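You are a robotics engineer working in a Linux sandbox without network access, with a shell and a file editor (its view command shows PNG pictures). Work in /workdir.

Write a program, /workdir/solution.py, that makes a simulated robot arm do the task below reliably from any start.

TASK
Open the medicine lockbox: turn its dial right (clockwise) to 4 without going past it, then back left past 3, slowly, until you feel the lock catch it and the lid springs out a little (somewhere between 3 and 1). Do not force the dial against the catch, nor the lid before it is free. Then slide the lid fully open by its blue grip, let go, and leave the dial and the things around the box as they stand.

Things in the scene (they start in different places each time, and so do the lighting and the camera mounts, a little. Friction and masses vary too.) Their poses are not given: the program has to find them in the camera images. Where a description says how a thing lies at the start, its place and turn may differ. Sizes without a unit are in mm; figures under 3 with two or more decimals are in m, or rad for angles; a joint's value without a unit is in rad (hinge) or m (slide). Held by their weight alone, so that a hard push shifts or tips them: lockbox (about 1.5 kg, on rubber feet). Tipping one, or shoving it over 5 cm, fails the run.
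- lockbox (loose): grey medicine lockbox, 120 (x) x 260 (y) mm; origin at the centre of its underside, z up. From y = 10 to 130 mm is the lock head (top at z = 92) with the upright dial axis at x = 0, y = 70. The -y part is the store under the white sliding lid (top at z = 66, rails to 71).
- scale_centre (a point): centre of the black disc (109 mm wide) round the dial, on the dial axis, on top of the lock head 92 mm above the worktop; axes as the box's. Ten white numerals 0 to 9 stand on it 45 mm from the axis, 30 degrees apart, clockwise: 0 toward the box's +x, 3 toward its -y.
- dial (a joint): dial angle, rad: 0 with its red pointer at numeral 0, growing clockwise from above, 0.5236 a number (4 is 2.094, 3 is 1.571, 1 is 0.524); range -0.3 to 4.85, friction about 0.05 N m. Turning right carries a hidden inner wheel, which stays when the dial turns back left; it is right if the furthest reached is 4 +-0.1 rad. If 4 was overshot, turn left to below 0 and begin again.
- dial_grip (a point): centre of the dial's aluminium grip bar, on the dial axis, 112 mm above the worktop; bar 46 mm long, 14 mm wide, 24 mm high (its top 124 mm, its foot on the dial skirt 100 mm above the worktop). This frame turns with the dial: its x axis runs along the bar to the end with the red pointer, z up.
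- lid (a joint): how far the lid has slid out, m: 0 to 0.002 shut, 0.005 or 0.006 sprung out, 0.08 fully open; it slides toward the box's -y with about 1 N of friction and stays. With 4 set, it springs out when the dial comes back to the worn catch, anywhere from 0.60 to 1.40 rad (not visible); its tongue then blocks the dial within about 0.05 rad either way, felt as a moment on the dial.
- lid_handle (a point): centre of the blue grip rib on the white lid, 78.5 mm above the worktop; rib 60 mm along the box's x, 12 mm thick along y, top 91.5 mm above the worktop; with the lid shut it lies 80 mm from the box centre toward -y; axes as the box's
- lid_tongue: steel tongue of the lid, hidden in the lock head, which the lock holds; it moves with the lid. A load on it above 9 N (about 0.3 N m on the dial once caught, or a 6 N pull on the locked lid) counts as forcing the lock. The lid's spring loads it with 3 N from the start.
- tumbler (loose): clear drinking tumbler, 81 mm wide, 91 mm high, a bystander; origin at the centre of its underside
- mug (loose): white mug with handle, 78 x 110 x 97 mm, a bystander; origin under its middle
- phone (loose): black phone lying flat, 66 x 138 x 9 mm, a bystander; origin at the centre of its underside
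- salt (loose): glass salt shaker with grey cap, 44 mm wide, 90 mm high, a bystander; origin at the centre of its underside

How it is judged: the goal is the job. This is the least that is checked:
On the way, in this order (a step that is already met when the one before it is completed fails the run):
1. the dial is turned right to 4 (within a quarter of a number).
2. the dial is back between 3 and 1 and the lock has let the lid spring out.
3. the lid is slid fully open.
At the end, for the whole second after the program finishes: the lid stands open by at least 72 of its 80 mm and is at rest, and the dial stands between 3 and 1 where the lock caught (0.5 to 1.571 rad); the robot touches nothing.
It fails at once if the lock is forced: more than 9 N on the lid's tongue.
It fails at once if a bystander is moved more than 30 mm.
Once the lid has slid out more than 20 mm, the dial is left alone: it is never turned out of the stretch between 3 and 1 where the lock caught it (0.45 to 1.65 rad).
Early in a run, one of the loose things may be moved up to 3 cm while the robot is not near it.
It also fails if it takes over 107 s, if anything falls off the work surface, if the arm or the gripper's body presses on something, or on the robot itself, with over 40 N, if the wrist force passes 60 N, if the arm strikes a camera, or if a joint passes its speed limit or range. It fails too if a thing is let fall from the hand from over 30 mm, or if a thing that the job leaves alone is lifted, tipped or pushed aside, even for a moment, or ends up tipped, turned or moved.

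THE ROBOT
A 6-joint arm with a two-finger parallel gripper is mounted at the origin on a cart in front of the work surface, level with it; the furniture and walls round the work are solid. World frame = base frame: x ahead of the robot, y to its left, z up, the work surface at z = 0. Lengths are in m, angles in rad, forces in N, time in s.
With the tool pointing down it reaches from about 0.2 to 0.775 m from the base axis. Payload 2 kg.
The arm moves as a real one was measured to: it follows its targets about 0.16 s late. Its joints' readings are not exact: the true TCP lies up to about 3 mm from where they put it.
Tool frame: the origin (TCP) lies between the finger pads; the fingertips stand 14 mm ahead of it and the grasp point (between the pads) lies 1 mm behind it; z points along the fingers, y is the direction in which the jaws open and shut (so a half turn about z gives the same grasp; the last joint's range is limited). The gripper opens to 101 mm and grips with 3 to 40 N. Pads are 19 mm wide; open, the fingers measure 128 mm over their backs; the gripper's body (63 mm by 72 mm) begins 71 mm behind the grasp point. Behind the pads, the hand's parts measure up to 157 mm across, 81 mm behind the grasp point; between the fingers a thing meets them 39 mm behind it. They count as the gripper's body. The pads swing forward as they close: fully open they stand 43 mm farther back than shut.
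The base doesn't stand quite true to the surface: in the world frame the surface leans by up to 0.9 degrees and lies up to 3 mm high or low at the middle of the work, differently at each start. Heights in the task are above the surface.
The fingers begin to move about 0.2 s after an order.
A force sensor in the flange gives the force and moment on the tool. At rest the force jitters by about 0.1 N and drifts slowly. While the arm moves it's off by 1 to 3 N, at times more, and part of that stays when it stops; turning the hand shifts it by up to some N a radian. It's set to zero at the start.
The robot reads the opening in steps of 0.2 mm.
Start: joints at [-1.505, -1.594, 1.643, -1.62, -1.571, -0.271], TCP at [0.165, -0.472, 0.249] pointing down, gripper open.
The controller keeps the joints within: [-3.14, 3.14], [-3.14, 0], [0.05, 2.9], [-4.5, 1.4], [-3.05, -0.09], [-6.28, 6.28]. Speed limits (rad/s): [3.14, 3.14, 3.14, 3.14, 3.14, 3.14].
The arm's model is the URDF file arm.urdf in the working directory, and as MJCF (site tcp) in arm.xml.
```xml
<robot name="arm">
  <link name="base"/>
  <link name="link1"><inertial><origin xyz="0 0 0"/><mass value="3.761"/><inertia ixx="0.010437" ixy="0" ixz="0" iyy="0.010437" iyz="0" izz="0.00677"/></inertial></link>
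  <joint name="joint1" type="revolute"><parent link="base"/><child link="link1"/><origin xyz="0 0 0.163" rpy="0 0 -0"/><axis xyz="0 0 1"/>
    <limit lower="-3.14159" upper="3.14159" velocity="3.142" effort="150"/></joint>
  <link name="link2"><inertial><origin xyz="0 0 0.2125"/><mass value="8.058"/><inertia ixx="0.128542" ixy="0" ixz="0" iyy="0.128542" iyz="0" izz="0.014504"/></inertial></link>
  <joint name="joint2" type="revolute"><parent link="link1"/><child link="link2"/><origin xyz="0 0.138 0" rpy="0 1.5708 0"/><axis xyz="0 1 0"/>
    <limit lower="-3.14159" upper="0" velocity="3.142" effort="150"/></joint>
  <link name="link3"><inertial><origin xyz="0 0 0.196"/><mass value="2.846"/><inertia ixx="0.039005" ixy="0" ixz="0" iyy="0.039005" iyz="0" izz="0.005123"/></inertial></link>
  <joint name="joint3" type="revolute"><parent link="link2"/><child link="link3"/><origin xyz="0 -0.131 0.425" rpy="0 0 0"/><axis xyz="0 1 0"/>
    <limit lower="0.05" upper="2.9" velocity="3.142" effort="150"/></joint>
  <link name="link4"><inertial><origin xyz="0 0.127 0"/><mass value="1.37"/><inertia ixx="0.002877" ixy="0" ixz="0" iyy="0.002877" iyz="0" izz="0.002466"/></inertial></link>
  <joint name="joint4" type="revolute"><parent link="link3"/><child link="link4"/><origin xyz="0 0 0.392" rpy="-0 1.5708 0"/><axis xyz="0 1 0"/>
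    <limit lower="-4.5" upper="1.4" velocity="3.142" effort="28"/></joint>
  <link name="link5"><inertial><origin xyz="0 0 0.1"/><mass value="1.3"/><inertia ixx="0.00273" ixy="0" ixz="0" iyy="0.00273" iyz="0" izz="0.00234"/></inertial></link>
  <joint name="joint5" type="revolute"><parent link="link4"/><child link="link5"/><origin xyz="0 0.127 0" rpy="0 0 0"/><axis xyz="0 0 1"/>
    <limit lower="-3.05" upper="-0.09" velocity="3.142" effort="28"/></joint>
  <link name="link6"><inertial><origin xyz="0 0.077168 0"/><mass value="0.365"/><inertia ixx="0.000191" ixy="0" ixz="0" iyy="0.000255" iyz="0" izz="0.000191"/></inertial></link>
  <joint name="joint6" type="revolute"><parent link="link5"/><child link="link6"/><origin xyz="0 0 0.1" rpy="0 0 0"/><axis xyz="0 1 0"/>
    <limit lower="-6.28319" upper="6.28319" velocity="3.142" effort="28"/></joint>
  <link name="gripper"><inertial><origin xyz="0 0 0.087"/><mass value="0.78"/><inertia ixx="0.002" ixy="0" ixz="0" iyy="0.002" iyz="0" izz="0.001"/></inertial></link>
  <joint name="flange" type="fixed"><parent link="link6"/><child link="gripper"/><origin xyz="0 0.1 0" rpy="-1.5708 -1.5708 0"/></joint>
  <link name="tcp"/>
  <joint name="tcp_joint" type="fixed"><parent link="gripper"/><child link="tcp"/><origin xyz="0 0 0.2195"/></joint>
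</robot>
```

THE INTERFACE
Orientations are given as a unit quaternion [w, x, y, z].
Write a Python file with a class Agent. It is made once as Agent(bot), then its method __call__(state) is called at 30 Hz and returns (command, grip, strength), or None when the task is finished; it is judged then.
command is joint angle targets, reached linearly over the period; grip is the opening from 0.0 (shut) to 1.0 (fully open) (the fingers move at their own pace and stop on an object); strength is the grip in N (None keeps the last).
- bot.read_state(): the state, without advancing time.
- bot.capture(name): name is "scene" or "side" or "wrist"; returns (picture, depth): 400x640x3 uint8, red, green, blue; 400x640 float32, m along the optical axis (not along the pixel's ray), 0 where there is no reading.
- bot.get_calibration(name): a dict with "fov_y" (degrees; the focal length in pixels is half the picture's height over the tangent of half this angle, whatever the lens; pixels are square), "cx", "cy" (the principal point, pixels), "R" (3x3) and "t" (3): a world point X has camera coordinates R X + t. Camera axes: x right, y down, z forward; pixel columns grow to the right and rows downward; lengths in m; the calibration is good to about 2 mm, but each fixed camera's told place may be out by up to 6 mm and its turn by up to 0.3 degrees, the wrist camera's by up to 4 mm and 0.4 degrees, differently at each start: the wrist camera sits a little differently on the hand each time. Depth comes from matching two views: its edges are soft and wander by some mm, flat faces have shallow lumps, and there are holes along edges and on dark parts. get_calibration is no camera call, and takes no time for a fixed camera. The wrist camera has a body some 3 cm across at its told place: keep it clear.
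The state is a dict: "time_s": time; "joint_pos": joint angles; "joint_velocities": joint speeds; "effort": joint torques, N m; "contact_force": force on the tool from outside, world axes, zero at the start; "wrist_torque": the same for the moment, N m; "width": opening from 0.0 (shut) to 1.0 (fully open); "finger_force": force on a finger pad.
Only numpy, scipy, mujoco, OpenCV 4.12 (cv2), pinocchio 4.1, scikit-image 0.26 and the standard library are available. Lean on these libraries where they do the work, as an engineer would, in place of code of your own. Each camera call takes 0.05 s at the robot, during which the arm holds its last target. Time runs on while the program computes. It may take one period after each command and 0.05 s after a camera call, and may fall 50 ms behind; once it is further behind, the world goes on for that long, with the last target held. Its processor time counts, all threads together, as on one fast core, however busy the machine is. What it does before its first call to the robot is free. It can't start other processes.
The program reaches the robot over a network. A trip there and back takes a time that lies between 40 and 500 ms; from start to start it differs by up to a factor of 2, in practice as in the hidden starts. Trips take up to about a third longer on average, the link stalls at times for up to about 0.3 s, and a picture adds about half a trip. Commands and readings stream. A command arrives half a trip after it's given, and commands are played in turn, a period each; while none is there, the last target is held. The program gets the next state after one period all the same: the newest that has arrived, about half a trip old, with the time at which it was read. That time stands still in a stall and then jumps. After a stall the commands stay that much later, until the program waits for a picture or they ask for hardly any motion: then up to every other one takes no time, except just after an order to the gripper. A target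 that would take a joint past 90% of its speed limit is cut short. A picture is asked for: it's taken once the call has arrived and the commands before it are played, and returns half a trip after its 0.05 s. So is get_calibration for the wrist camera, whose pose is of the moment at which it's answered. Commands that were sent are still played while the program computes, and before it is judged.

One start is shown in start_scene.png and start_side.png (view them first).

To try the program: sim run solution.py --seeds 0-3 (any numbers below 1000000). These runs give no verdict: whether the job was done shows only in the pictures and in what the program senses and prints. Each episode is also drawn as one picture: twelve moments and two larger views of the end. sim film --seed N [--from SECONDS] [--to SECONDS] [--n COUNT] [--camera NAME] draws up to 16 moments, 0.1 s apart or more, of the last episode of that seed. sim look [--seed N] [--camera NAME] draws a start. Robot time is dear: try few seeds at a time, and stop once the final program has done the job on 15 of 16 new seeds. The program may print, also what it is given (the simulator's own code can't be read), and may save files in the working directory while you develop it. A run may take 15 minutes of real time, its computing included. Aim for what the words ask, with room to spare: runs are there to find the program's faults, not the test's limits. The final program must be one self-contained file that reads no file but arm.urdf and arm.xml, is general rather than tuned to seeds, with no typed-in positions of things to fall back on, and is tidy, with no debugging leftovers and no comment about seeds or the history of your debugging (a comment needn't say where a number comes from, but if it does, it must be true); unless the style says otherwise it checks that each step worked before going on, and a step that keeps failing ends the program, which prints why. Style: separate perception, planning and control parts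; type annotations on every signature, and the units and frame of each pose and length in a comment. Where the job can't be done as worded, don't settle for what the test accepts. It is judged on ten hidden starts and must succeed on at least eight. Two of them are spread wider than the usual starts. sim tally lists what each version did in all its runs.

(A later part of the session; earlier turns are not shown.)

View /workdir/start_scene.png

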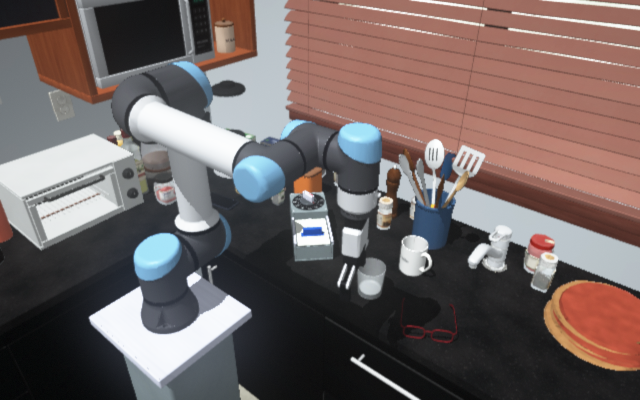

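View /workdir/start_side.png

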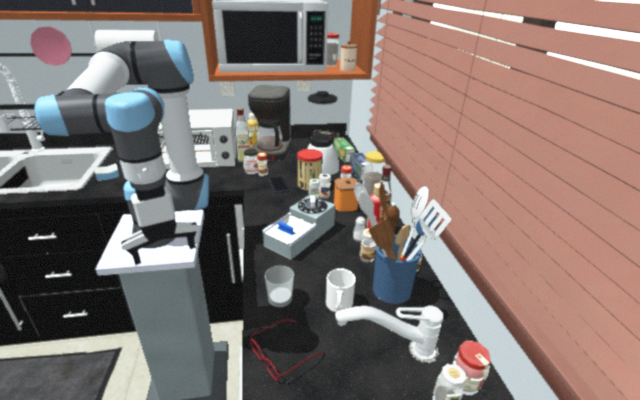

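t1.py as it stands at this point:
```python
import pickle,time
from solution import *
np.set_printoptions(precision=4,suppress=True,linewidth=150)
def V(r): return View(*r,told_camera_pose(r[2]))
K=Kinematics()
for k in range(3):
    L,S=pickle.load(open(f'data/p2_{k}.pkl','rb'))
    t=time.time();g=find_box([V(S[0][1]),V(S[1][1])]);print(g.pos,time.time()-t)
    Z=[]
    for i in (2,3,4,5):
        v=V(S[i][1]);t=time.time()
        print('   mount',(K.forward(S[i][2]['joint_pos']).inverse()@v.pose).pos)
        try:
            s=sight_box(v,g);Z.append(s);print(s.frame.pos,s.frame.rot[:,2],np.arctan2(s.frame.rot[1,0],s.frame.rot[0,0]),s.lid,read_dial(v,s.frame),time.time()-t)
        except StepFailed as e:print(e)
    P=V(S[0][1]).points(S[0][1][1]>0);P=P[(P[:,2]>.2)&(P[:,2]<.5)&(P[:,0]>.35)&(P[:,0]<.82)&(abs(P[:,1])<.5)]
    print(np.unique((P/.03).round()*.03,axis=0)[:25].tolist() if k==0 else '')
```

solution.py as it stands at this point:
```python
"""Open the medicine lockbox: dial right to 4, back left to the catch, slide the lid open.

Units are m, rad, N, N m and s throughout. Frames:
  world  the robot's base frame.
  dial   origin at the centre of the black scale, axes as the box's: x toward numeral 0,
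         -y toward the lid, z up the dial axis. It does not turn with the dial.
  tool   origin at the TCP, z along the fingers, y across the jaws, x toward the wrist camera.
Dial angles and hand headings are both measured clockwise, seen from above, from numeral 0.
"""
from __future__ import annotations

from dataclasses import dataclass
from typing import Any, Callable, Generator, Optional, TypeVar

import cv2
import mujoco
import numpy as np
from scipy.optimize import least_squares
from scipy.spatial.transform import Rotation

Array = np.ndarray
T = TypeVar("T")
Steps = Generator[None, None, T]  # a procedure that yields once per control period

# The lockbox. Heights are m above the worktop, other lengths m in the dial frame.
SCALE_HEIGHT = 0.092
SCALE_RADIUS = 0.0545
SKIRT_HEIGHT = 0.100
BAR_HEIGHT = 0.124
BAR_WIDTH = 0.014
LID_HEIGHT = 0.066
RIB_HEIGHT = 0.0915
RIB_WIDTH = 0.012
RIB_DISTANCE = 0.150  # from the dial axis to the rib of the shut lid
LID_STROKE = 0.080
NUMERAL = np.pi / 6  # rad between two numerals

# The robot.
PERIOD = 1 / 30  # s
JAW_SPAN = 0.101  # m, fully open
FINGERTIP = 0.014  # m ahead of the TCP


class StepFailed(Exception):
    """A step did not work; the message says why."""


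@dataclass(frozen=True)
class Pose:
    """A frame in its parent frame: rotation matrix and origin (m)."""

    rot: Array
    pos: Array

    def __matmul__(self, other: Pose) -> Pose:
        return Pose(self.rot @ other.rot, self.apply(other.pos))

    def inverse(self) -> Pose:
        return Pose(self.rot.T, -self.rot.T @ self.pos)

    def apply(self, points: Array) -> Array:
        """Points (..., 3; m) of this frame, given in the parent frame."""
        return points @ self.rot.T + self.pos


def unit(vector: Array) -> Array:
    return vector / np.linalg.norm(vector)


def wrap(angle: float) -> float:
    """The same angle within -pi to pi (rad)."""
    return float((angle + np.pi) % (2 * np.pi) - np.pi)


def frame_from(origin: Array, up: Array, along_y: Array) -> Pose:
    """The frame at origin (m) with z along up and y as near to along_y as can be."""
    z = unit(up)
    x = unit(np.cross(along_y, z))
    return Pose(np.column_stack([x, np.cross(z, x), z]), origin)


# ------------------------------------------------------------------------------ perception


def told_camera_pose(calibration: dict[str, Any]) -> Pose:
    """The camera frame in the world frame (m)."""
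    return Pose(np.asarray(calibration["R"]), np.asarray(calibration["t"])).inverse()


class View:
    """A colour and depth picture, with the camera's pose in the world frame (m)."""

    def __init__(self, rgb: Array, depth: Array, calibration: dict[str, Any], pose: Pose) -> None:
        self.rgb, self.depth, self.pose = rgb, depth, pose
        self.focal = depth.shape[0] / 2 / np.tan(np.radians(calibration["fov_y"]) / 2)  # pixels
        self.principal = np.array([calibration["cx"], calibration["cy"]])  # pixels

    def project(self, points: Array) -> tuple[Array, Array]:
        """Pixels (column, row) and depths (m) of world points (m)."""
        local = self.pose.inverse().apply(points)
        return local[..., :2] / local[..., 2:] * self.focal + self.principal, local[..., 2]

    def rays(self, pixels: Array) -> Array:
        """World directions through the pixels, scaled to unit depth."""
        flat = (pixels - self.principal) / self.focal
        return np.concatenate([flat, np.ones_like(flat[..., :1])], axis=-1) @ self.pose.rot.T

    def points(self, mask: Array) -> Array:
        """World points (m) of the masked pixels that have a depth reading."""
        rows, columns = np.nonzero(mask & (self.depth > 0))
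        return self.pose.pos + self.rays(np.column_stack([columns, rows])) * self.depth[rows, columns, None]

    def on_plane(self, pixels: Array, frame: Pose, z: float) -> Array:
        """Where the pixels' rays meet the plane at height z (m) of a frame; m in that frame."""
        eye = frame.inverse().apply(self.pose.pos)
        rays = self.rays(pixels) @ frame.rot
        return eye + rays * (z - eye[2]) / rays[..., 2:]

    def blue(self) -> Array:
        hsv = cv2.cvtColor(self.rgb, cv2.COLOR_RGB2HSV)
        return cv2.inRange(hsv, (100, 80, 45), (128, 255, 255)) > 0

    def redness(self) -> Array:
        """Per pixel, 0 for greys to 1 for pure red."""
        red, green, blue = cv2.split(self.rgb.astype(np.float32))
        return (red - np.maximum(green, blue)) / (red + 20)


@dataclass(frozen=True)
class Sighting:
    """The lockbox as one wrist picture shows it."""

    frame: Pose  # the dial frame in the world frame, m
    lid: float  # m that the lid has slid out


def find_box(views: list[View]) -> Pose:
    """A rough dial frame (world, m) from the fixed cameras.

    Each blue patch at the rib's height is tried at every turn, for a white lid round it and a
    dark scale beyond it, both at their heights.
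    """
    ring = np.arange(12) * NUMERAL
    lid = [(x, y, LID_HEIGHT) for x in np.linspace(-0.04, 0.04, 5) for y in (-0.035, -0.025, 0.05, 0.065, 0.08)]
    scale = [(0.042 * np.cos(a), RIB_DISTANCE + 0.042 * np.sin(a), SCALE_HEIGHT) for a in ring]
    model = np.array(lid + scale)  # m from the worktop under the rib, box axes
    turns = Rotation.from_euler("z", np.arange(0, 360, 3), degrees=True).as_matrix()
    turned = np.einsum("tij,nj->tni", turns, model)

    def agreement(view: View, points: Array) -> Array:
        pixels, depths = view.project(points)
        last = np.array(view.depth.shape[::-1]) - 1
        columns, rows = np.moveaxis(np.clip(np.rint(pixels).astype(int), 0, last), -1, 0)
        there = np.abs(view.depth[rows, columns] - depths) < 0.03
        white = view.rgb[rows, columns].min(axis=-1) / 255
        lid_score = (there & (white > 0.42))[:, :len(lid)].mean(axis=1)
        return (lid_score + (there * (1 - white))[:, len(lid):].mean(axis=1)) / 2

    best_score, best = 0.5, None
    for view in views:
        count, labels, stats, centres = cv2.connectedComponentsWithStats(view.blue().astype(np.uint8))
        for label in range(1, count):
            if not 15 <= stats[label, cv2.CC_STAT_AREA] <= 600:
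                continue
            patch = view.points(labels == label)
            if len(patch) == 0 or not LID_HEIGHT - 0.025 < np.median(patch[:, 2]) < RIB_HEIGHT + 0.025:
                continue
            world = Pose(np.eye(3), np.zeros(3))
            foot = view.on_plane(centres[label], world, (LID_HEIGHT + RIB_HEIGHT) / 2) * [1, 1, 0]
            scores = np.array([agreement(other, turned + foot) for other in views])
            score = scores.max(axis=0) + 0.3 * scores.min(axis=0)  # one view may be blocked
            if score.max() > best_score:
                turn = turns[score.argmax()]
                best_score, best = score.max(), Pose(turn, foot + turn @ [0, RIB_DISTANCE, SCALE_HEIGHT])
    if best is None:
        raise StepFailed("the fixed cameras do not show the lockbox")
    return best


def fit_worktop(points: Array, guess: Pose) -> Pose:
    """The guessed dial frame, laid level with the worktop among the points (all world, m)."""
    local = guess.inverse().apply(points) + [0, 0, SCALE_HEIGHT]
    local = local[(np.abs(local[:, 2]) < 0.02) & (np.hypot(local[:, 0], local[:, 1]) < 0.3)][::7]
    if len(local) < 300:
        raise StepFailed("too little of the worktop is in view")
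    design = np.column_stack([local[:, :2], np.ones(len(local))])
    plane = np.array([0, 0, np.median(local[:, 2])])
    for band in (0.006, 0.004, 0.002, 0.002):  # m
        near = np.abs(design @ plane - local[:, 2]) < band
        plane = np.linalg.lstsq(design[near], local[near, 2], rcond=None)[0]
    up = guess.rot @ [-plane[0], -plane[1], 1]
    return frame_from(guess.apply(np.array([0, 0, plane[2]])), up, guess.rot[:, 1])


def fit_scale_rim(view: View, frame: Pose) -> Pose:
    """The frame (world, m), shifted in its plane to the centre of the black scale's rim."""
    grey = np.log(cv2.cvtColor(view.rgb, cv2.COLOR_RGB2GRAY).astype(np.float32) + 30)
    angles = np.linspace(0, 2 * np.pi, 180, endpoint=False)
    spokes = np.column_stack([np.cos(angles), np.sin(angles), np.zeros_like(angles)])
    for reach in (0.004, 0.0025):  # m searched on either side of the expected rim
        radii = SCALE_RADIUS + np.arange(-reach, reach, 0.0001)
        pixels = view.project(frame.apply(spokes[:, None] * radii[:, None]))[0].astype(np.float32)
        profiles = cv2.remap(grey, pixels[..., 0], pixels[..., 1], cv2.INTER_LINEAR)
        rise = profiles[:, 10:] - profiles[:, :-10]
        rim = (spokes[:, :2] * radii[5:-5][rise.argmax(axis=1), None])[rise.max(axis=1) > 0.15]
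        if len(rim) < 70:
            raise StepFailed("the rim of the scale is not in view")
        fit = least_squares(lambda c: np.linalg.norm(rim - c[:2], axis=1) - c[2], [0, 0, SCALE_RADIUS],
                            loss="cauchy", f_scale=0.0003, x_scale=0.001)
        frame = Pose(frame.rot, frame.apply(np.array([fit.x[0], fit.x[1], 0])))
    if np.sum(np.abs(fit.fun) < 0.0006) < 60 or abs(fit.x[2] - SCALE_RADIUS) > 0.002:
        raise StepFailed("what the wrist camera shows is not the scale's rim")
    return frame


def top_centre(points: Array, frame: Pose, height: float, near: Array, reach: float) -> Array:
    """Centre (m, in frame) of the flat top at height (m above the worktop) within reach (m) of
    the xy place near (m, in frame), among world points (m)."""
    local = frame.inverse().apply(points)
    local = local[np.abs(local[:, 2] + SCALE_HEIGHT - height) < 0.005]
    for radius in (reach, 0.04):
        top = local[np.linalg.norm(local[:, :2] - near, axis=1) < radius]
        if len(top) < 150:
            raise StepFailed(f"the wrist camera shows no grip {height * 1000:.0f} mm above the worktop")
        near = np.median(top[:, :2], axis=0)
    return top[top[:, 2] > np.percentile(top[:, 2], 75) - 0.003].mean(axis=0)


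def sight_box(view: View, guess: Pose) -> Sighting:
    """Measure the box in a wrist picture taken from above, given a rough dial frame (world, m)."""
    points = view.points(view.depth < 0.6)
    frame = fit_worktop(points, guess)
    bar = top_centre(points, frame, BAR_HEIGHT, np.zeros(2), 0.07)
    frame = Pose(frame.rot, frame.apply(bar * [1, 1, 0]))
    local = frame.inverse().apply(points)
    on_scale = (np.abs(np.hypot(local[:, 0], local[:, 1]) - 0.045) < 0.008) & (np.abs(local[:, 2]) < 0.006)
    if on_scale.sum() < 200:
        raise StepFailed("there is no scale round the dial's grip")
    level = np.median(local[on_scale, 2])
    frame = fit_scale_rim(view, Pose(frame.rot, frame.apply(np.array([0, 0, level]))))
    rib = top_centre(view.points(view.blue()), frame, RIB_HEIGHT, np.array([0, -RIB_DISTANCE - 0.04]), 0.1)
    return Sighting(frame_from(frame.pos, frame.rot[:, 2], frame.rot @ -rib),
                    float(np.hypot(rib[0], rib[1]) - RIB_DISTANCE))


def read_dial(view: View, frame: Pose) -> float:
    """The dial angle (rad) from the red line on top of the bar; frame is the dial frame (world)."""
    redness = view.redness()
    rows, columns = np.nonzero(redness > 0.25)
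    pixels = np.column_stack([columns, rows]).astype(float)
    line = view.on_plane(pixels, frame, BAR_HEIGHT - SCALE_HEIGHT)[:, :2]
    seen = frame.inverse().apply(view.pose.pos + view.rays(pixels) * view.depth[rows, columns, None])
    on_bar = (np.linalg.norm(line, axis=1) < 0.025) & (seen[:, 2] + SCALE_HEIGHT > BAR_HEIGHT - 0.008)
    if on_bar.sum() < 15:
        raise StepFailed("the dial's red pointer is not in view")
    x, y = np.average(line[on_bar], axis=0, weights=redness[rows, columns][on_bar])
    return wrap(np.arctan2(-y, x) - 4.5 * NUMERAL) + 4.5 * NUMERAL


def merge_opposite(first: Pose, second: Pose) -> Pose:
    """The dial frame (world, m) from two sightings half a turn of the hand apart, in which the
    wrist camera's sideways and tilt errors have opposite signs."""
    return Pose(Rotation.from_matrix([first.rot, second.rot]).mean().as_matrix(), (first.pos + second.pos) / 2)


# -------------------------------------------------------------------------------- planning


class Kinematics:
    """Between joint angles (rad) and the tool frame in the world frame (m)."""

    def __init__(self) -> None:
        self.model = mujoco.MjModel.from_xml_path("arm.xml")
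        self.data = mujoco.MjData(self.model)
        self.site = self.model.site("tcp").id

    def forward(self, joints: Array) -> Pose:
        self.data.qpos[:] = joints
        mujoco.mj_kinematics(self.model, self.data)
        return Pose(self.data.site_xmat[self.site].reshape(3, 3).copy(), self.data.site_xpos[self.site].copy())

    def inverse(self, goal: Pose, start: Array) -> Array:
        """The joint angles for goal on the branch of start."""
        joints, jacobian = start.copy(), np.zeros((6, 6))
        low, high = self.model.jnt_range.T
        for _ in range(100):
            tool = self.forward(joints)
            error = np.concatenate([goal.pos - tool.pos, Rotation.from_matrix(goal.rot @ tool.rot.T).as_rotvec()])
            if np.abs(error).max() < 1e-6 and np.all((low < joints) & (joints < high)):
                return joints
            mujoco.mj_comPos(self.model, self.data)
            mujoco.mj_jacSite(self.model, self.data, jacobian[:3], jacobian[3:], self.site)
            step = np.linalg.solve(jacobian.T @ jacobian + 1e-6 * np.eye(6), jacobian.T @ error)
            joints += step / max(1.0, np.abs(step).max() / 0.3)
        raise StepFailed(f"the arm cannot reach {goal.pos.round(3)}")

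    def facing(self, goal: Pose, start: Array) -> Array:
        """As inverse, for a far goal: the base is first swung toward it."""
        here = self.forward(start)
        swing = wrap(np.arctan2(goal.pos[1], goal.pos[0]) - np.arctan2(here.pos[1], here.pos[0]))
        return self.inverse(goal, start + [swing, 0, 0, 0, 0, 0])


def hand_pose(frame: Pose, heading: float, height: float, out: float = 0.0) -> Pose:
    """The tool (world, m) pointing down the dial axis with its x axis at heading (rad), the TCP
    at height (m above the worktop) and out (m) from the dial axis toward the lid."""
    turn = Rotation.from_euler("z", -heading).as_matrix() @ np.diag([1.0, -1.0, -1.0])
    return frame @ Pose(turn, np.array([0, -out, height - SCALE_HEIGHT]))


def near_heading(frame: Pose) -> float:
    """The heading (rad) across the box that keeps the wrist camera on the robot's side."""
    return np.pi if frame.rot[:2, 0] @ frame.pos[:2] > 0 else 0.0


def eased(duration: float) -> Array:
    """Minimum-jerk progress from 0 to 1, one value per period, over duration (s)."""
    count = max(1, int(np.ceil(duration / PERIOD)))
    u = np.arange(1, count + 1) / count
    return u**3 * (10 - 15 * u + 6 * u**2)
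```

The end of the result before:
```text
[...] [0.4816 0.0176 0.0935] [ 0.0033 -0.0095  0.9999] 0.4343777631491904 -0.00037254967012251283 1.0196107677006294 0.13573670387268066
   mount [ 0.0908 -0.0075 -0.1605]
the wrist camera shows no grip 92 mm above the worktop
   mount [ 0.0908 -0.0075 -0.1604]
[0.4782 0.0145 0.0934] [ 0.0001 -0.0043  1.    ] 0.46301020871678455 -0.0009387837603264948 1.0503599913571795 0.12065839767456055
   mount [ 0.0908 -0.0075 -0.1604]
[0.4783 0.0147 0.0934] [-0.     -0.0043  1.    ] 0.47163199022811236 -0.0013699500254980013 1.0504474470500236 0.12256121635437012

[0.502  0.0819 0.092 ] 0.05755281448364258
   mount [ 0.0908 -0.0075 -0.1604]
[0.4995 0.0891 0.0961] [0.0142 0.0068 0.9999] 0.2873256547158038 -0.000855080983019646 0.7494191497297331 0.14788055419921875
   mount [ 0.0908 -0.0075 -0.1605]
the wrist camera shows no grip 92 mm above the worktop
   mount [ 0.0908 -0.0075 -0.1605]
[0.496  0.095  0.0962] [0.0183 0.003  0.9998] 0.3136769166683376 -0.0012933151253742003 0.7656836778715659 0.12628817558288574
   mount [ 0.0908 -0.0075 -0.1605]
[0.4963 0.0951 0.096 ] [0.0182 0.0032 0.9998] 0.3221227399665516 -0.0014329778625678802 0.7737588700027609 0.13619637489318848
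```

```bash
cd /workdir; python - <<'E'
s=open('solution.py').read()
s=s.replace('''                turn = turns[score.argmax()]
''','''                turn = Rotation.from_matrix(turns[score > 0.9 * score.max()]).mean().as_matrix()
''')
s=s.replace('''    return top[top[:, 2] > np.percentile(top[:, 2], 75) - 0.003].mean(axis=0)
''','''    top = top[top[:, 2] > np.percentile(top[:, 2], 75) - 0.003]
    return np.array([*cv2.minAreaRect((top[:, :2] * 1000).astype(np.float32))[0], 0]) / 1000
''')
s=s.replace('''    """Centre (m, in frame) of the flat top at height (m above the worktop) within reach (m) of
    the xy place near (m, in frame), among world points (m)."""''','''    """Centre (m, in frame, at z = 0) of the flat top at height (m above the worktop) within
    reach (m) of the xy place near (m, in frame), among world points (m)."""''')
s=s.replace("frame.apply(bar * [1, 1, 0])","frame.apply(bar)")
s=s.replace('''def top_centre(''','''def align_to_ticks(view: View, frame: Pose) -> Pose:
    """The frame (world, m), turned onto the scale's ticks; it must be within 7 degrees already."""
    angles = np.radians(np.arange(-7.5, 277.5, 0.25))
    spokes = np.column_stack([np.cos(angles), -np.sin(angles), np.zeros_like(angles)])
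    radii = np.linspace(0.033, 0.035, 5)
    pixels = view.project(frame.apply(spokes[None] * radii[:, None, None]))[0].astype(np.float32)
    grey = cv2.cvtColor(view.rgb, cv2.COLOR_RGB2GRAY).astype(np.float32)
    ring = cv2.remap(grey, pixels[..., 0], pixels[..., 1], cv2.INTER_LINEAR).mean(axis=0, keepdims=True)
    ticks = cv2.morphologyEx(ring, cv2.MORPH_TOPHAT, np.ones((1, 25), np.uint8))[0]
    phase = np.sum(ticks * np.exp(24j * angles))  # a tick every half numeral
    if abs(phase) < 0.5 * ticks.sum():
        raise StepFailed("the scale's ticks are not in view")
    return Pose(frame.rot @ Rotation.from_euler("z", -np.angle(phase) / 24).as_matrix(), frame.pos)


def top_centre(''')
s=s.replace('''    return Sighting(frame_from(frame.pos, frame.rot[:, 2], frame.rot @ -rib),
                    float(np.hypot(rib[0], rib[1]) - RIB_DISTANCE))
''','''    frame = align_to_ticks(view, frame_from(frame.pos, frame.rot[:, 2], frame.rot @ -rib))
    return Sighting(frame, float(np.linalg.norm(rib) - RIB_DISTANCE))
''')
open('solution.py','w').write(s)
E
sed -i '/P=V(S/d;/np.unique/d' t1.py; python t1.py | grep -v mount
for s in $(seq 10 21); do sim look --seed $s --camera side; done >/dev/null; python -c "
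import cv2,numpy as np
I=[cv2.imread(f'pics/look_{i}.png')[110:380,200:520] for i in range(14,26)]
cv2.imwrite('a.png',cv2.resize(np.vstack([np.hstack(I[i:i+4]) for i in (0,4,8)]),None,fx=1.4,fy=1.4))"
```

View /workdir/a.png

```text
[0.4457 0.0657 0.092 ] 0.06788516044616699
[0.4599 0.0727 0.0984] [0.0016 0.0015 1.    ] 0.3230321011031235 0.00037826778833477404 1.1392149607945752 0.21362590789794922
the wrist camera shows no grip 92 mm above the worktop
the rim of the scale is not in view
[0.4576 0.0713 0.0985] [ 0.0066 -0.0103  0.9999] 0.31898446247801154 -0.00022286584939532061 1.1165597981825293 0.11068844795227051
[0.4691 0.0083 0.092 ] 0.0497591495513916
[0.4816 0.0176 0.0935] [ 0.0034 -0.0094  0.9999] 0.45176014710054824 0.000343358454884396 1.0375015018196032 0.15226316452026367
the wrist camera shows no grip 92 mm above the worktop
[0.4782 0.0145 0.0934] [ 0.0001 -0.0043  1.    ] 0.44865130269919323 0.00014216156670049385 1.0362890756555672 0.1340022087097168
the rim of the scale is not in view
[0.491  0.0778 0.092 ] 0.06141328811645508
the rim of the scale is not in view
the rim of the scale is not in view
[0.496  0.095  0.0962] [0.0182 0.003  0.9998] 0.3027700841557684 -0.0007723350217267166 0.7555088583932443 0.12441849708557129
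the rim of the scale is not in view
```

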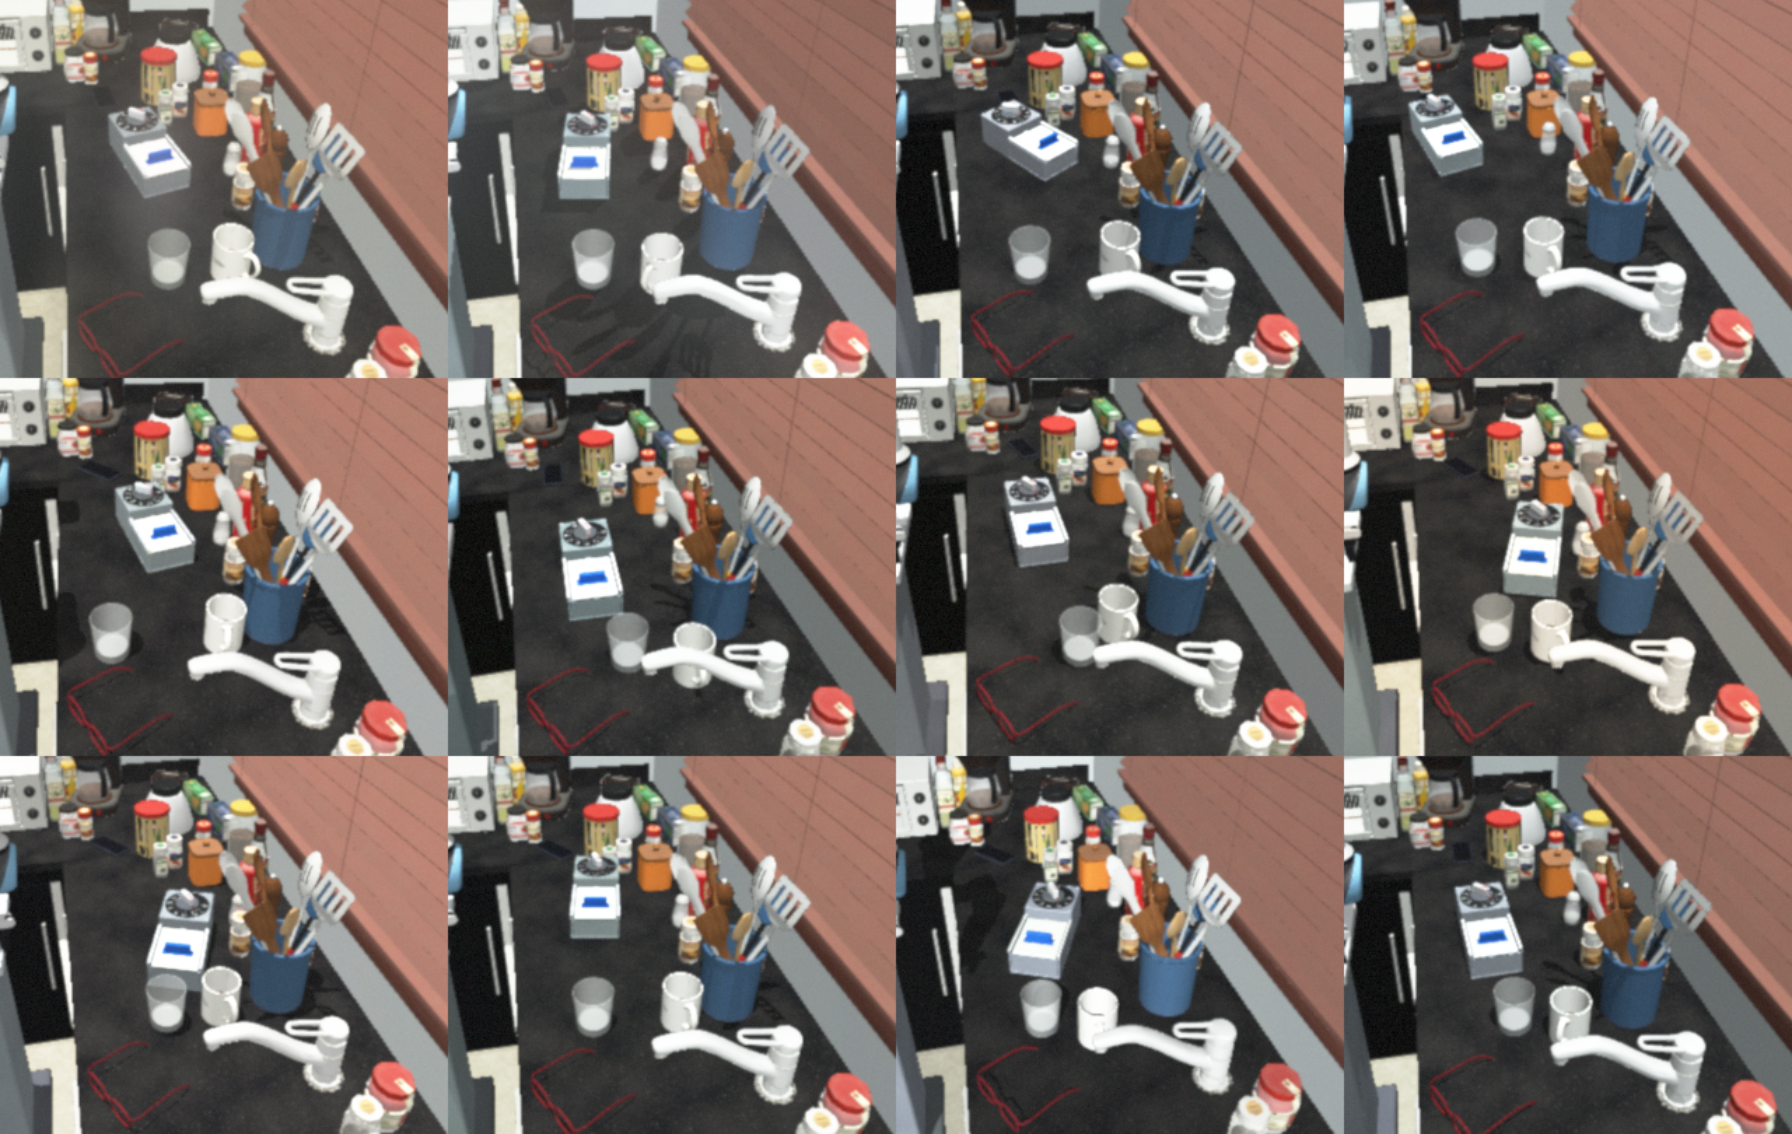

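```bash
cd /workdir; python - <<'E'
s=open('solution.py').read()
s=s.replace('''    return np.array([*cv2.minAreaRect((top[:, :2] * 1000).astype(np.float32))[0], 0]) / 1000
''','''    # The patch of a level face that one pixel covers grows with the cube of its depth.
    areas = view.project(frame.apply(top))[1] ** 3
    return np.average(top, axis=0, weights=areas) * [1, 1, 0]
''')
s=s.replace("def top_centre(points: Array, frame","def top_centre(view: View, mask: Array, frame")
s=s.replace('''(m, in frame), among world points (m)."""
    local = frame.inverse().apply(points)''','''(m, in frame), among the masked pixels."""
    local = frame.inverse().apply(view.points(mask))''')
s=s.replace("top_centre(points, frame","top_centre(view, view.depth < 0.4, frame").replace("top_centre(view.points(view.blue()), frame","top_centre(view, view.blue(), frame")
s+='''

# --------------------------------------------------------------------------------- control


class Robot:
    """Moves, grips and looks. Its procedures set the command and yield once per period."""

    JOINT_SPEED = np.array([1.0, 1.0, 1.0, 1.2, 1.2, 2.2])  # rad/s, peak
    PEAK = 1.875  # peak over mean speed of an eased move

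    def __init__(self, bot: Any) -> None:
        self.bot = bot
        self.kinematics = Kinematics()
        self.state: dict[str, Any] = bot.read_state()
        self.target = np.array(self.state["joint_pos"])  # rad
        self.opening = JAW_SPAN  # m
        self.strength = 10.0  # N
        self.wrist_lens = bot.get_calibration("wrist")
        self.mount = self.tool().inverse() @ told_camera_pose(self.wrist_lens)  # in the tool frame

    def tool(self) -> Pose:
        """The tool frame in the world frame (m) as last read."""
        return self.kinematics.forward(self.state["joint_pos"])

    def twist(self) -> float:
        """The moment (N m) on the tool about its own axis; clockwise from above is positive."""
        return float(self.tool().rot[:, 2] @ self.state["wrist_torque"])

    def look_fixed(self, name: str) -> View:
        calibration = self.bot.get_calibration(name)
        return View(*self.bot.capture(name), calibration, told_camera_pose(calibration))

    def look(self) -> View:
        """A wrist picture; the arm must be at rest."""
        rgb, depth = self.bot.capture("wrist")
        self.state = self.bot.read_state()
        return View(rgb, depth, self.wrist_lens, self.tool() @ self.mount)

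    def correct_mount(self, seen: Pose, true: Pose) -> None:
        """Shift the camera on the hand so that a frame just seen from here lands on true (world)."""
        tool = self.tool()
        self.mount = tool.inverse() @ true @ seen.inverse() @ tool @ self.mount

    def until(self, done: Callable[[], bool], patience: float) -> Steps[bool]:
        """Hold the command until done() or for patience (s); says whether it was done."""
        deadline = self.state["time_s"] + patience
        while not done():
            if self.state["time_s"] > deadline:
                return False
            yield
        return True

    def pause(self, duration: float) -> Steps[None]:
        yield from self.until(lambda: False, duration)

    def settle(self) -> Steps[None]:
        """Wait until the readings show the arm at rest on its target."""
        def arrived() -> bool:
            return bool(np.abs(self.state["joint_pos"] - self.target).max() < 0.002
                        and np.abs(self.state["joint_velocities"]).max() < 0.01)

        if not (yield from self.until(arrived, 3.0)):
            raise StepFailed("the arm does not reach its target")

    def swing(self, joints: Array) -> Steps[None]:
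        """Move straight in joint space to joints (rad)."""
        start = self.target
        for share in eased(max(0.5, self.PEAK * np.max(np.abs(joints - start) / self.JOINT_SPEED))):
            self.target = start + share * (joints - start)
            yield

    def glide(self, goal: Pose, speed: float, turn_rate: float = 2.2,
              stop: Callable[[], bool] = lambda: False) -> Steps[bool]:
        """Move the TCP straight to goal (world, m), at peaks of speed (m/s) and turn_rate (rad/s).
        Says whether it got there; it gives up as soon as stop()."""
        start = self.kinematics.forward(self.target)
        turn = Rotation.from_matrix(goal.rot @ start.rot.T).as_rotvec()
        shift = goal.pos - start.pos
        duration = self.PEAK * max(np.linalg.norm(shift) / speed, np.linalg.norm(turn) / turn_rate)
        for share in eased(max(0.4, duration)):
            if stop():
                return False
            way = Pose(Rotation.from_rotvec(share * turn).as_matrix() @ start.rot, start.pos + share * shift)
            self.target = self.kinematics.inverse(way, self.target)
            yield
        return True

    def force_guard(self, direction: Array, limit: float) -> Callable[[], bool]:
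        """A test for the force along direction (world) having grown by limit (N) since now."""
        before = self.state["contact_force"] @ direction
        return lambda: bool(self.state["contact_force"] @ direction - before > limit)

    def grasp(self, width: float, strength: float) -> Steps[bool]:
        """Close with strength (N); says whether something of about width (m) is held."""
        self.opening, self.strength = 0.0, strength
        yield from self.until(lambda: self.state["width"] * JAW_SPAN < width + 0.003, 3.0)
        yield from self.pause(0.5)
        return abs(self.state["width"] * JAW_SPAN - width) < 0.003

    def release(self, opening: float) -> Steps[None]:
        """Open the jaws to opening (m)."""
        self.opening = opening
        if not (yield from self.until(lambda: self.state["width"] * JAW_SPAN > opening - 0.003, 3.0)):
            raise StepFailed("the gripper does not open")


class LockboxJob:
    """The job, step by step."""

    LOOK_HEIGHT = 0.22  # m of the TCP above the worktop
    CLEARANCE = 0.034  # m between the jaws when they pass over a grip
    BAR_GRASP = SKIRT_HEIGHT + 0.007 + FINGERTIP  # m of the TCP above the worktop
    RIB_GRASP = LID_HEIGHT + 0.010 + FINGERTIP
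    DIAL_STRENGTH = 10.0  # N
    LID_STRENGTH = 8.0  # N

    COMBINATION = 4 * NUMERAL  # rad
    SEARCH_FROM, SEARCH_TO = 1.47, 0.50  # rad, round the stretch where the catch can be
    SEARCH_RATE = 0.03  # rad/s
    CATCH_MOMENT = 0.05  # N m on top of the dial's friction
    SPRUNG = 0.0025  # m of lid travel that shows that the lock has let go

    def __init__(self, robot: Robot) -> None:
        self.robot = robot
        self.frame: Pose  # the dial frame in the world frame, m
        self.side: float  # heading (rad) from which the box is looked at and the lid is held
        self.lid_at_start: float  # m

    def run(self) -> Steps[None]:
        yield from self.survey()
        angle = read_dial(self.robot.look(), self.frame)
        yield from self.take(angle, self.BAR_GRASP, 0.0, BAR_WIDTH, self.DIAL_STRENGTH)
        print("held", angle, read_dial(self.robot.look(), self.frame))
        yield from self.turn_dial(self.COMBINATION, 0.8)
        yield from self.robot.settle()
        print("at 4", read_dial(self.robot.look(), self.frame))
        yield from self.turn_dial(self.SEARCH_FROM, 0.6)
        yield from self.robot.settle()
        print("at from", read_dial(self.robot.look(), self.frame))
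        caught = yield from self.feel_for_catch()
        print("caught", caught, self.heading(), read_dial(self.robot.look(), self.frame))
        yield from self.let_go()
        sighting, angle = yield from self.inspect(0.0)
        print(sighting.lid, self.lid_at_start, angle)
        if sighting.lid - self.lid_at_start > self.SPRUNG:
            yield from self.slide_lid(sighting.lid)
            sighting, angle = yield from self.inspect(0.1)
            print(sighting.lid, angle)

    def heading(self) -> float:
        """The heading (rad, -0.79 to 5.5) of the hand as last read."""
        x, y, _ = self.frame.rot.T @ self.robot.tool().rot[:, 0]
        return wrap(np.arctan2(-y, x) - 4.5 * NUMERAL) + 4.5 * NUMERAL

    def hover(self, heading: float, out: float = 0.0) -> Steps[None]:
        """Swing to the looking height, at heading (rad) and out (m) from the dial toward the lid."""
        robot = self.robot
        goal = hand_pose(self.frame, heading, self.LOOK_HEIGHT, out)
        start = robot.target + [0, 0, 0, 0, 0, heading - self.heading()]
        yield from robot.swing(robot.kinematics.inverse(goal, start))
        yield from robot.settle()

    def survey(self) -> Steps[None]:
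        """Find the box, and the wrist camera's true place on the hand."""
        robot = self.robot
        self.frame = find_box([robot.look_fixed("side"), robot.look_fixed("scene")])
        self.side = near_heading(self.frame)
        robot.opening = self.CLEARANCE
        above = hand_pose(self.frame, np.pi, self.LOOK_HEIGHT + 0.03)
        yield from robot.swing(robot.kinematics.facing(above, robot.target + [0, 0, 0, 0, 0, 3.0]))
        yield from robot.settle()
        self.frame = sight_box(robot.look(), self.frame).frame
        yield from self.hover(np.pi)
        first = sight_box(robot.look(), self.frame)
        yield from self.hover(0.0)
        second = sight_box(robot.look(), self.frame)
        self.frame = merge_opposite(first.frame, second.frame)
        robot.correct_mount(second.frame, self.frame)
        self.lid_at_start = (first.lid + second.lid) / 2
        print(first.frame.pos, second.frame.pos, first.lid, second.lid)

    def inspect(self, out: float) -> Steps[tuple[Sighting, float]]:
        yield from self.hover(self.side, out)
        view = self.robot.look()
        sighting = sight_box(view, self.frame)
        print("moved", (self.frame.inverse() @ sighting.frame).pos, Rotation.from_matrix((self.frame.inverse() @ sighting.frame).rot).as_rotvec())
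        return sighting, read_dial(view, sighting.frame)

    def take(self, heading: float, height: float, out: float, width: float, strength: float) -> Steps[None]:
        robot = self.robot
        yield from robot.glide(hand_pose(self.frame, heading, height + 0.035, out), 0.25)
        yield from robot.settle()
        bumped = robot.force_guard(self.frame.rot[:, 2], 6.0)
        if not (yield from robot.glide(hand_pose(self.frame, heading, height, out), 0.04, stop=bumped)):
            raise StepFailed("the fingers met something on the way down")
        yield from robot.settle()
        if not (yield from robot.grasp(width, strength)):
            raise StepFailed("the jaws did not close on the grip")

    def let_go(self) -> Steps[None]:
        robot = self.robot
        yield from robot.release(self.CLEARANCE)
        here = robot.kinematics.forward(robot.target)
        rise = self.LOOK_HEIGHT - SCALE_HEIGHT - self.frame.inverse().apply(here.pos)[2]
        yield from robot.glide(Pose(here.rot, here.pos + rise * self.frame.rot[:, 2]), 0.2)

    def turn_dial(self, angle: float, rate: float) -> Steps[None]:
        yield from self.robot.glide(hand_pose(self.frame, angle, self.BAR_GRASP), 0.01, rate)

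    def feel_for_catch(self) -> Steps[Optional[float]]:
        robot = self.robot
        angle, moments = self.SEARCH_FROM, []
        while angle > self.SEARCH_TO:
            angle -= self.SEARCH_RATE * PERIOD
            robot.target = robot.kinematics.inverse(hand_pose(self.frame, angle, self.BAR_GRASP), robot.target)
            yield
            moments.append(robot.twist())
            if len(moments) > 70 and np.median(moments[-5:]) - np.median(moments[-120:-20]) > self.CATCH_MOMENT:
                felt = self.heading()
                yield from self.turn_dial(felt + 0.04, 0.3)
                yield from robot.settle()
                return felt
        return None

    def slide_lid(self, lid: float) -> Steps[None]:
        robot = self.robot
        yield from self.hover(self.side, RIB_DISTANCE + lid)
        yield from self.take(self.side, self.RIB_GRASP, RIB_DISTANCE + lid + 0.001, RIB_WIDTH, self.LID_STRENGTH)
        held = robot.force_guard(self.frame.rot[:, 1], 5.0)
        print((yield from robot.glide(hand_pose(self.frame, self.side, self.RIB_GRASP, RIB_DISTANCE + LID_STROKE - 0.001), 0.035, stop=held)))
        yield from robot.settle()
        yield from self.let_go()


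class Agent:
    def __init__(self, bot: Any) -> None:
        self.robot = Robot(bot)
        self.steps = LockboxJob(self.robot).run()

    def __call__(self, state: dict[str, Any]) -> Optional[tuple[Array, float, float]]:
        """One period: joint targets (rad), opening (0 to 1) and grip (N), or None at the end."""
        robot = self.robot
        robot.state = state
        try:
            next(self.steps)
        except StopIteration:
            return None
        except StepFailed as reason:
            print(f"Stopped: {reason}")
            return None
        return robot.target, robot.opening / JAW_SPAN, robot.strength
'''
open('solution.py','w').write(s)
E
python t1.py | grep -v mount
cat > logtail.py <<'E'


import pickle as _pk
_Base=Agent
class _Bot:
    def __init__(s,b): s.b=b;s.shots=[]
    def read_state(s): return s.b.read_state()
    def get_calibration(s,n): return s.b.get_calibration(n)
    def capture(s,n): return s.b.capture(n)
_shots=[]
_vi=View.__init__
def _init(s,rgb,depth,c,pose):
    _vi(s,rgb,depth,c,pose);_shots.append((rgb,depth,c,pose.rot,pose.pos))
View.__init__=_init
class Agent(_Base):
    def __init__(s,bot):
        np.set_printoptions(precision=4,suppress=True,linewidth=150)
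        _shots.clear();super().__init__(bot);s.log=[]
    def __call__(s,st):
        r=super().__call__(st)
        g=s.steps;names=[]
        while g is not None and getattr(g,'gi_frame',None) is not None:
            names.append(g.__name__);g=g.gi_yieldfrom
        s.log.append((st,s.robot.target.copy(),s.robot.opening,'/'.join(names[1:])))
        if r is None:
            import time,os
            fn=f'data/run_{time.time():.2f}_{os.getpid()}.pkl';print(fn)
            _pk.dump((s.log,_shots),open(fn,'wb'))
        return r
E
cat > plot.py <<'E'
import sys,pickle,cv2,numpy as np
from solution import Kinematics
K=Kinematics()
def panel(t,Y,title,marks,H=170,W=1800):
    im=np.full((H,W,3),255,np.uint8);Y=np.array(Y).reshape(len(t),-1);lo,hi=Y.min(),Y.max()+1e-9
    X=((t-t[0])/(t[-1]-t[0])*(W-60)+55).astype(int)
    for i in marks: cv2.line(im,(X[i],0),(X[i],H),(225,225,225))
    for k in range(Y.shape[1]):
        cv2.polylines(im,[np.c_[X,(H-8-(Y[:,k]-lo)/(hi-lo)*(H-16)).astype(int)].astype(np.int32)],False,[(0,0,220),(0,150,0),(220,0,0)][k])
    for v in np.linspace(lo,hi,5): cv2.putText(im,f'{v:.3f}',(0,int(H-5-(v-lo)/(hi-lo)*(H-16))),0,.38,(0,0,0))
    for s in np.arange(np.ceil(t[0]),t[-1],max(1,int((t[-1]-t[0])/20))): cv2.putText(im,f'{s:.0f}',(int((s-t[0])/(t[-1]-t[0])*(W-60)+55),H-2),0,.35,(90,90,90))
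    cv2.putText(im,title,(70,14),0,.5,(0,0,0));cv2.line(im,(0,H-1),(W,H-1),(0,0,0));return im
def load(f):
    L,S=pickle.load(open(f,'rb'))
    t=np.array([l[0]['time_s'] for l in L]);R=[K.forward(l[0]['joint_pos']) for l in L]
    return dict(t=t,F=np.array([r.rot.T@l[0]['contact_force'] for r,l in zip(R,L)]),M=np.array([r.rot.T@l[0]['wrist_torque'] for r,l in zip(R,L)]),
      q=np.array([l[0]['joint_pos'] for l in L]),c=np.array([l[1] for l in L]),w=np.array([l[0]['width']*101 for l in L]),ff=np.array([l[0]['finger_force'] for l in L]),n=np.array([l[3] for l in L]),p=np.array([r.pos for r in R]),S=S)
if __name__=='__main__':
    d=load(sys.argv[1]);t=d['t'];a,b=map(float,sys.argv[2:4]) if len(sys.argv)>2 else (0,200);k=(t>=a)&(t<=b)
    n=d['n'][k];m=[i for i in range(1,len(n)) if n[i]!=n[i-1]];t=t[k]
    if len(sys.argv)<3: print(' | '.join(f'{t[i]:.1f} {n[i]}' for i in m))
    cv2.imwrite('a.png',np.vstack([panel(t,d['F'][k],'F tool',m),panel(t,d['M'][k,2],'Mz',m,300),panel(t,np.c_[d['q'][k,5],d['c'][k,5]],'q6',m),panel(t,np.minimum(d['w'][k],17),'width',m,110),panel(t,d['ff'][k],'finger',m,110)]))
E
cat solution.py logtail.py > dev.py; sim run dev.py --seeds 0; python plot.py $(ls -t data/run_*|head -1)
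```

View /workdir/a.png

```text
[0.4457 0.0657 0.092 ] 0.03164482116699219
[0.46   0.0728 0.0984] [0.0016 0.0015 1.    ] 0.32301855843615285 -0.00026247612913882223 1.1403753500742548 0.09553670883178711
the wrist camera shows no grip 92 mm above the worktop
[0.4571 0.0719 0.0985] [ 0.0066 -0.0104  0.9999] 0.3217528359781527 -0.0009286643030022579 1.138328615531987 0.07060432434082031
[0.4574 0.0718 0.0985] [ 0.0066 -0.0103  0.9999] 0.32100017429402 -0.0009251896071023058 1.1354209722789026 0.08449149131774902
[0.4691 0.0083 0.092 ] 0.026990413665771484
[0.4816 0.0176 0.0935] [ 0.0034 -0.0094  0.9999] 0.4518631547681486 -0.0003877698986809175 1.0372565093861985 0.08759689331054688
the wrist camera shows no grip 92 mm above the worktop
[0.4782 0.0145 0.0934] [ 0.0001 -0.0043  1.    ] 0.4486392524725594 -0.000961837335981236 1.0357742339288465 0.07657289505004883
[0.4783 0.0147 0.0934] [-0.0001 -0.0044  1.    ] 0.4489153860875685 -0.0014063105401316278 1.027392241865866 0.07979941368103027
[0.491  0.0778 0.092 ] 0.029399394989013672
[0.4995 0.0891 0.0961] [0.0142 0.0068 0.9999] 0.3065821245009225 -0.0008531652429061287 0.7682012515956327 0.1260676383972168
the wrist camera shows no grip 92 mm above the worktop
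[0.496  0.095  0.0962] [0.0182 0.003  0.9998] 0.3027753711289726 -0.0013174247497003133 0.7542490438037779 0.08065247535705566
[0.4963 0.0951 0.096 ] [0.0182 0.0032 0.9998] 0.3014051243590693 -0.0014196198980556685 0.7556760058969263 0.08844947814941406
seed 0: ran (56.86 s, 0.1 s of it while the program computed)
  peaks (forces smoothed over 0.04 s; joint_speed as a share of its limit): {'wrist_N': 3.56, 'joint_speed': 0.68}
  printed:
    [0.4599 0.0726 0.0983] [0.457  0.0718 0.0984] -0.0004200763424287157 -0.0009757707467243915
    held 1.1459674939390228 1.1047924986708695
    at 4 2.0697001712068355
    at from 1.4357082462425317
    caught 0.858941331058998 0.8981334833253012 0.8566892835814865
    moved [-0.  0. -0.] [0.0002 0.0001 0.0002]
    0.004419839127369762 -0.0006979235445765536 0.9112958173539518
    True
    moved [ 0.0003  0.0005 -0.    ] [0.0013 0.0006 0.0011]
    0.07862868521827404 0.8950401164827977
    data/run_1799218219.73_1464.pkl
seed 0 drawn, picture: /workdir/pics/film_7_0.png
1 run
3.0 survey/settle/until | 3.3 survey/hover/swing | 4.0 survey/hover/settle/until | 4.4 survey/hover/swing | 7.3 survey/hover/settle/until | 7.6 take/glide | 9.0 take/settle/until | 9.5 take/glide | 11.2 take/settle/until | 11.3 take/grasp/until | 11.8 take/grasp/pause/until | 12.3 turn_dial/glide | 14.7 settle/until | 15.0 turn_dial/glide | 17.2 settle/until | 17.5 feel_for_catch | 38.5 feel_for_catch/turn_dial/glide | 38.9 feel_for_catch/settle/until | 39.4 let_go/release/until | 40.1 let_go/glide | 41.0 inspect/hover/swing | 43.0 inspect/hover/settle/until | 43.4 slide_lid/hover/swing | 44.1 slide_lid/hover/settle/until | 44.6 slide_lid/take/glide | 45.3 slide_lid/take/settle/until | 45.7 slide_lid/take/glide | 47.4 slide_lid/take/settle/until | 47.6 slide_lid/take/grasp/until | 48.0 slide_lid/take/grasp/pause/until | 48.6 slide_lid/glide | 52.5 slide_lid/let_go/release/until | 53.0 slide_lid/let_go/glide | 54.3 inspect/hover/swing | 54.8 inspect/hover/settle/until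 | 55.2
```

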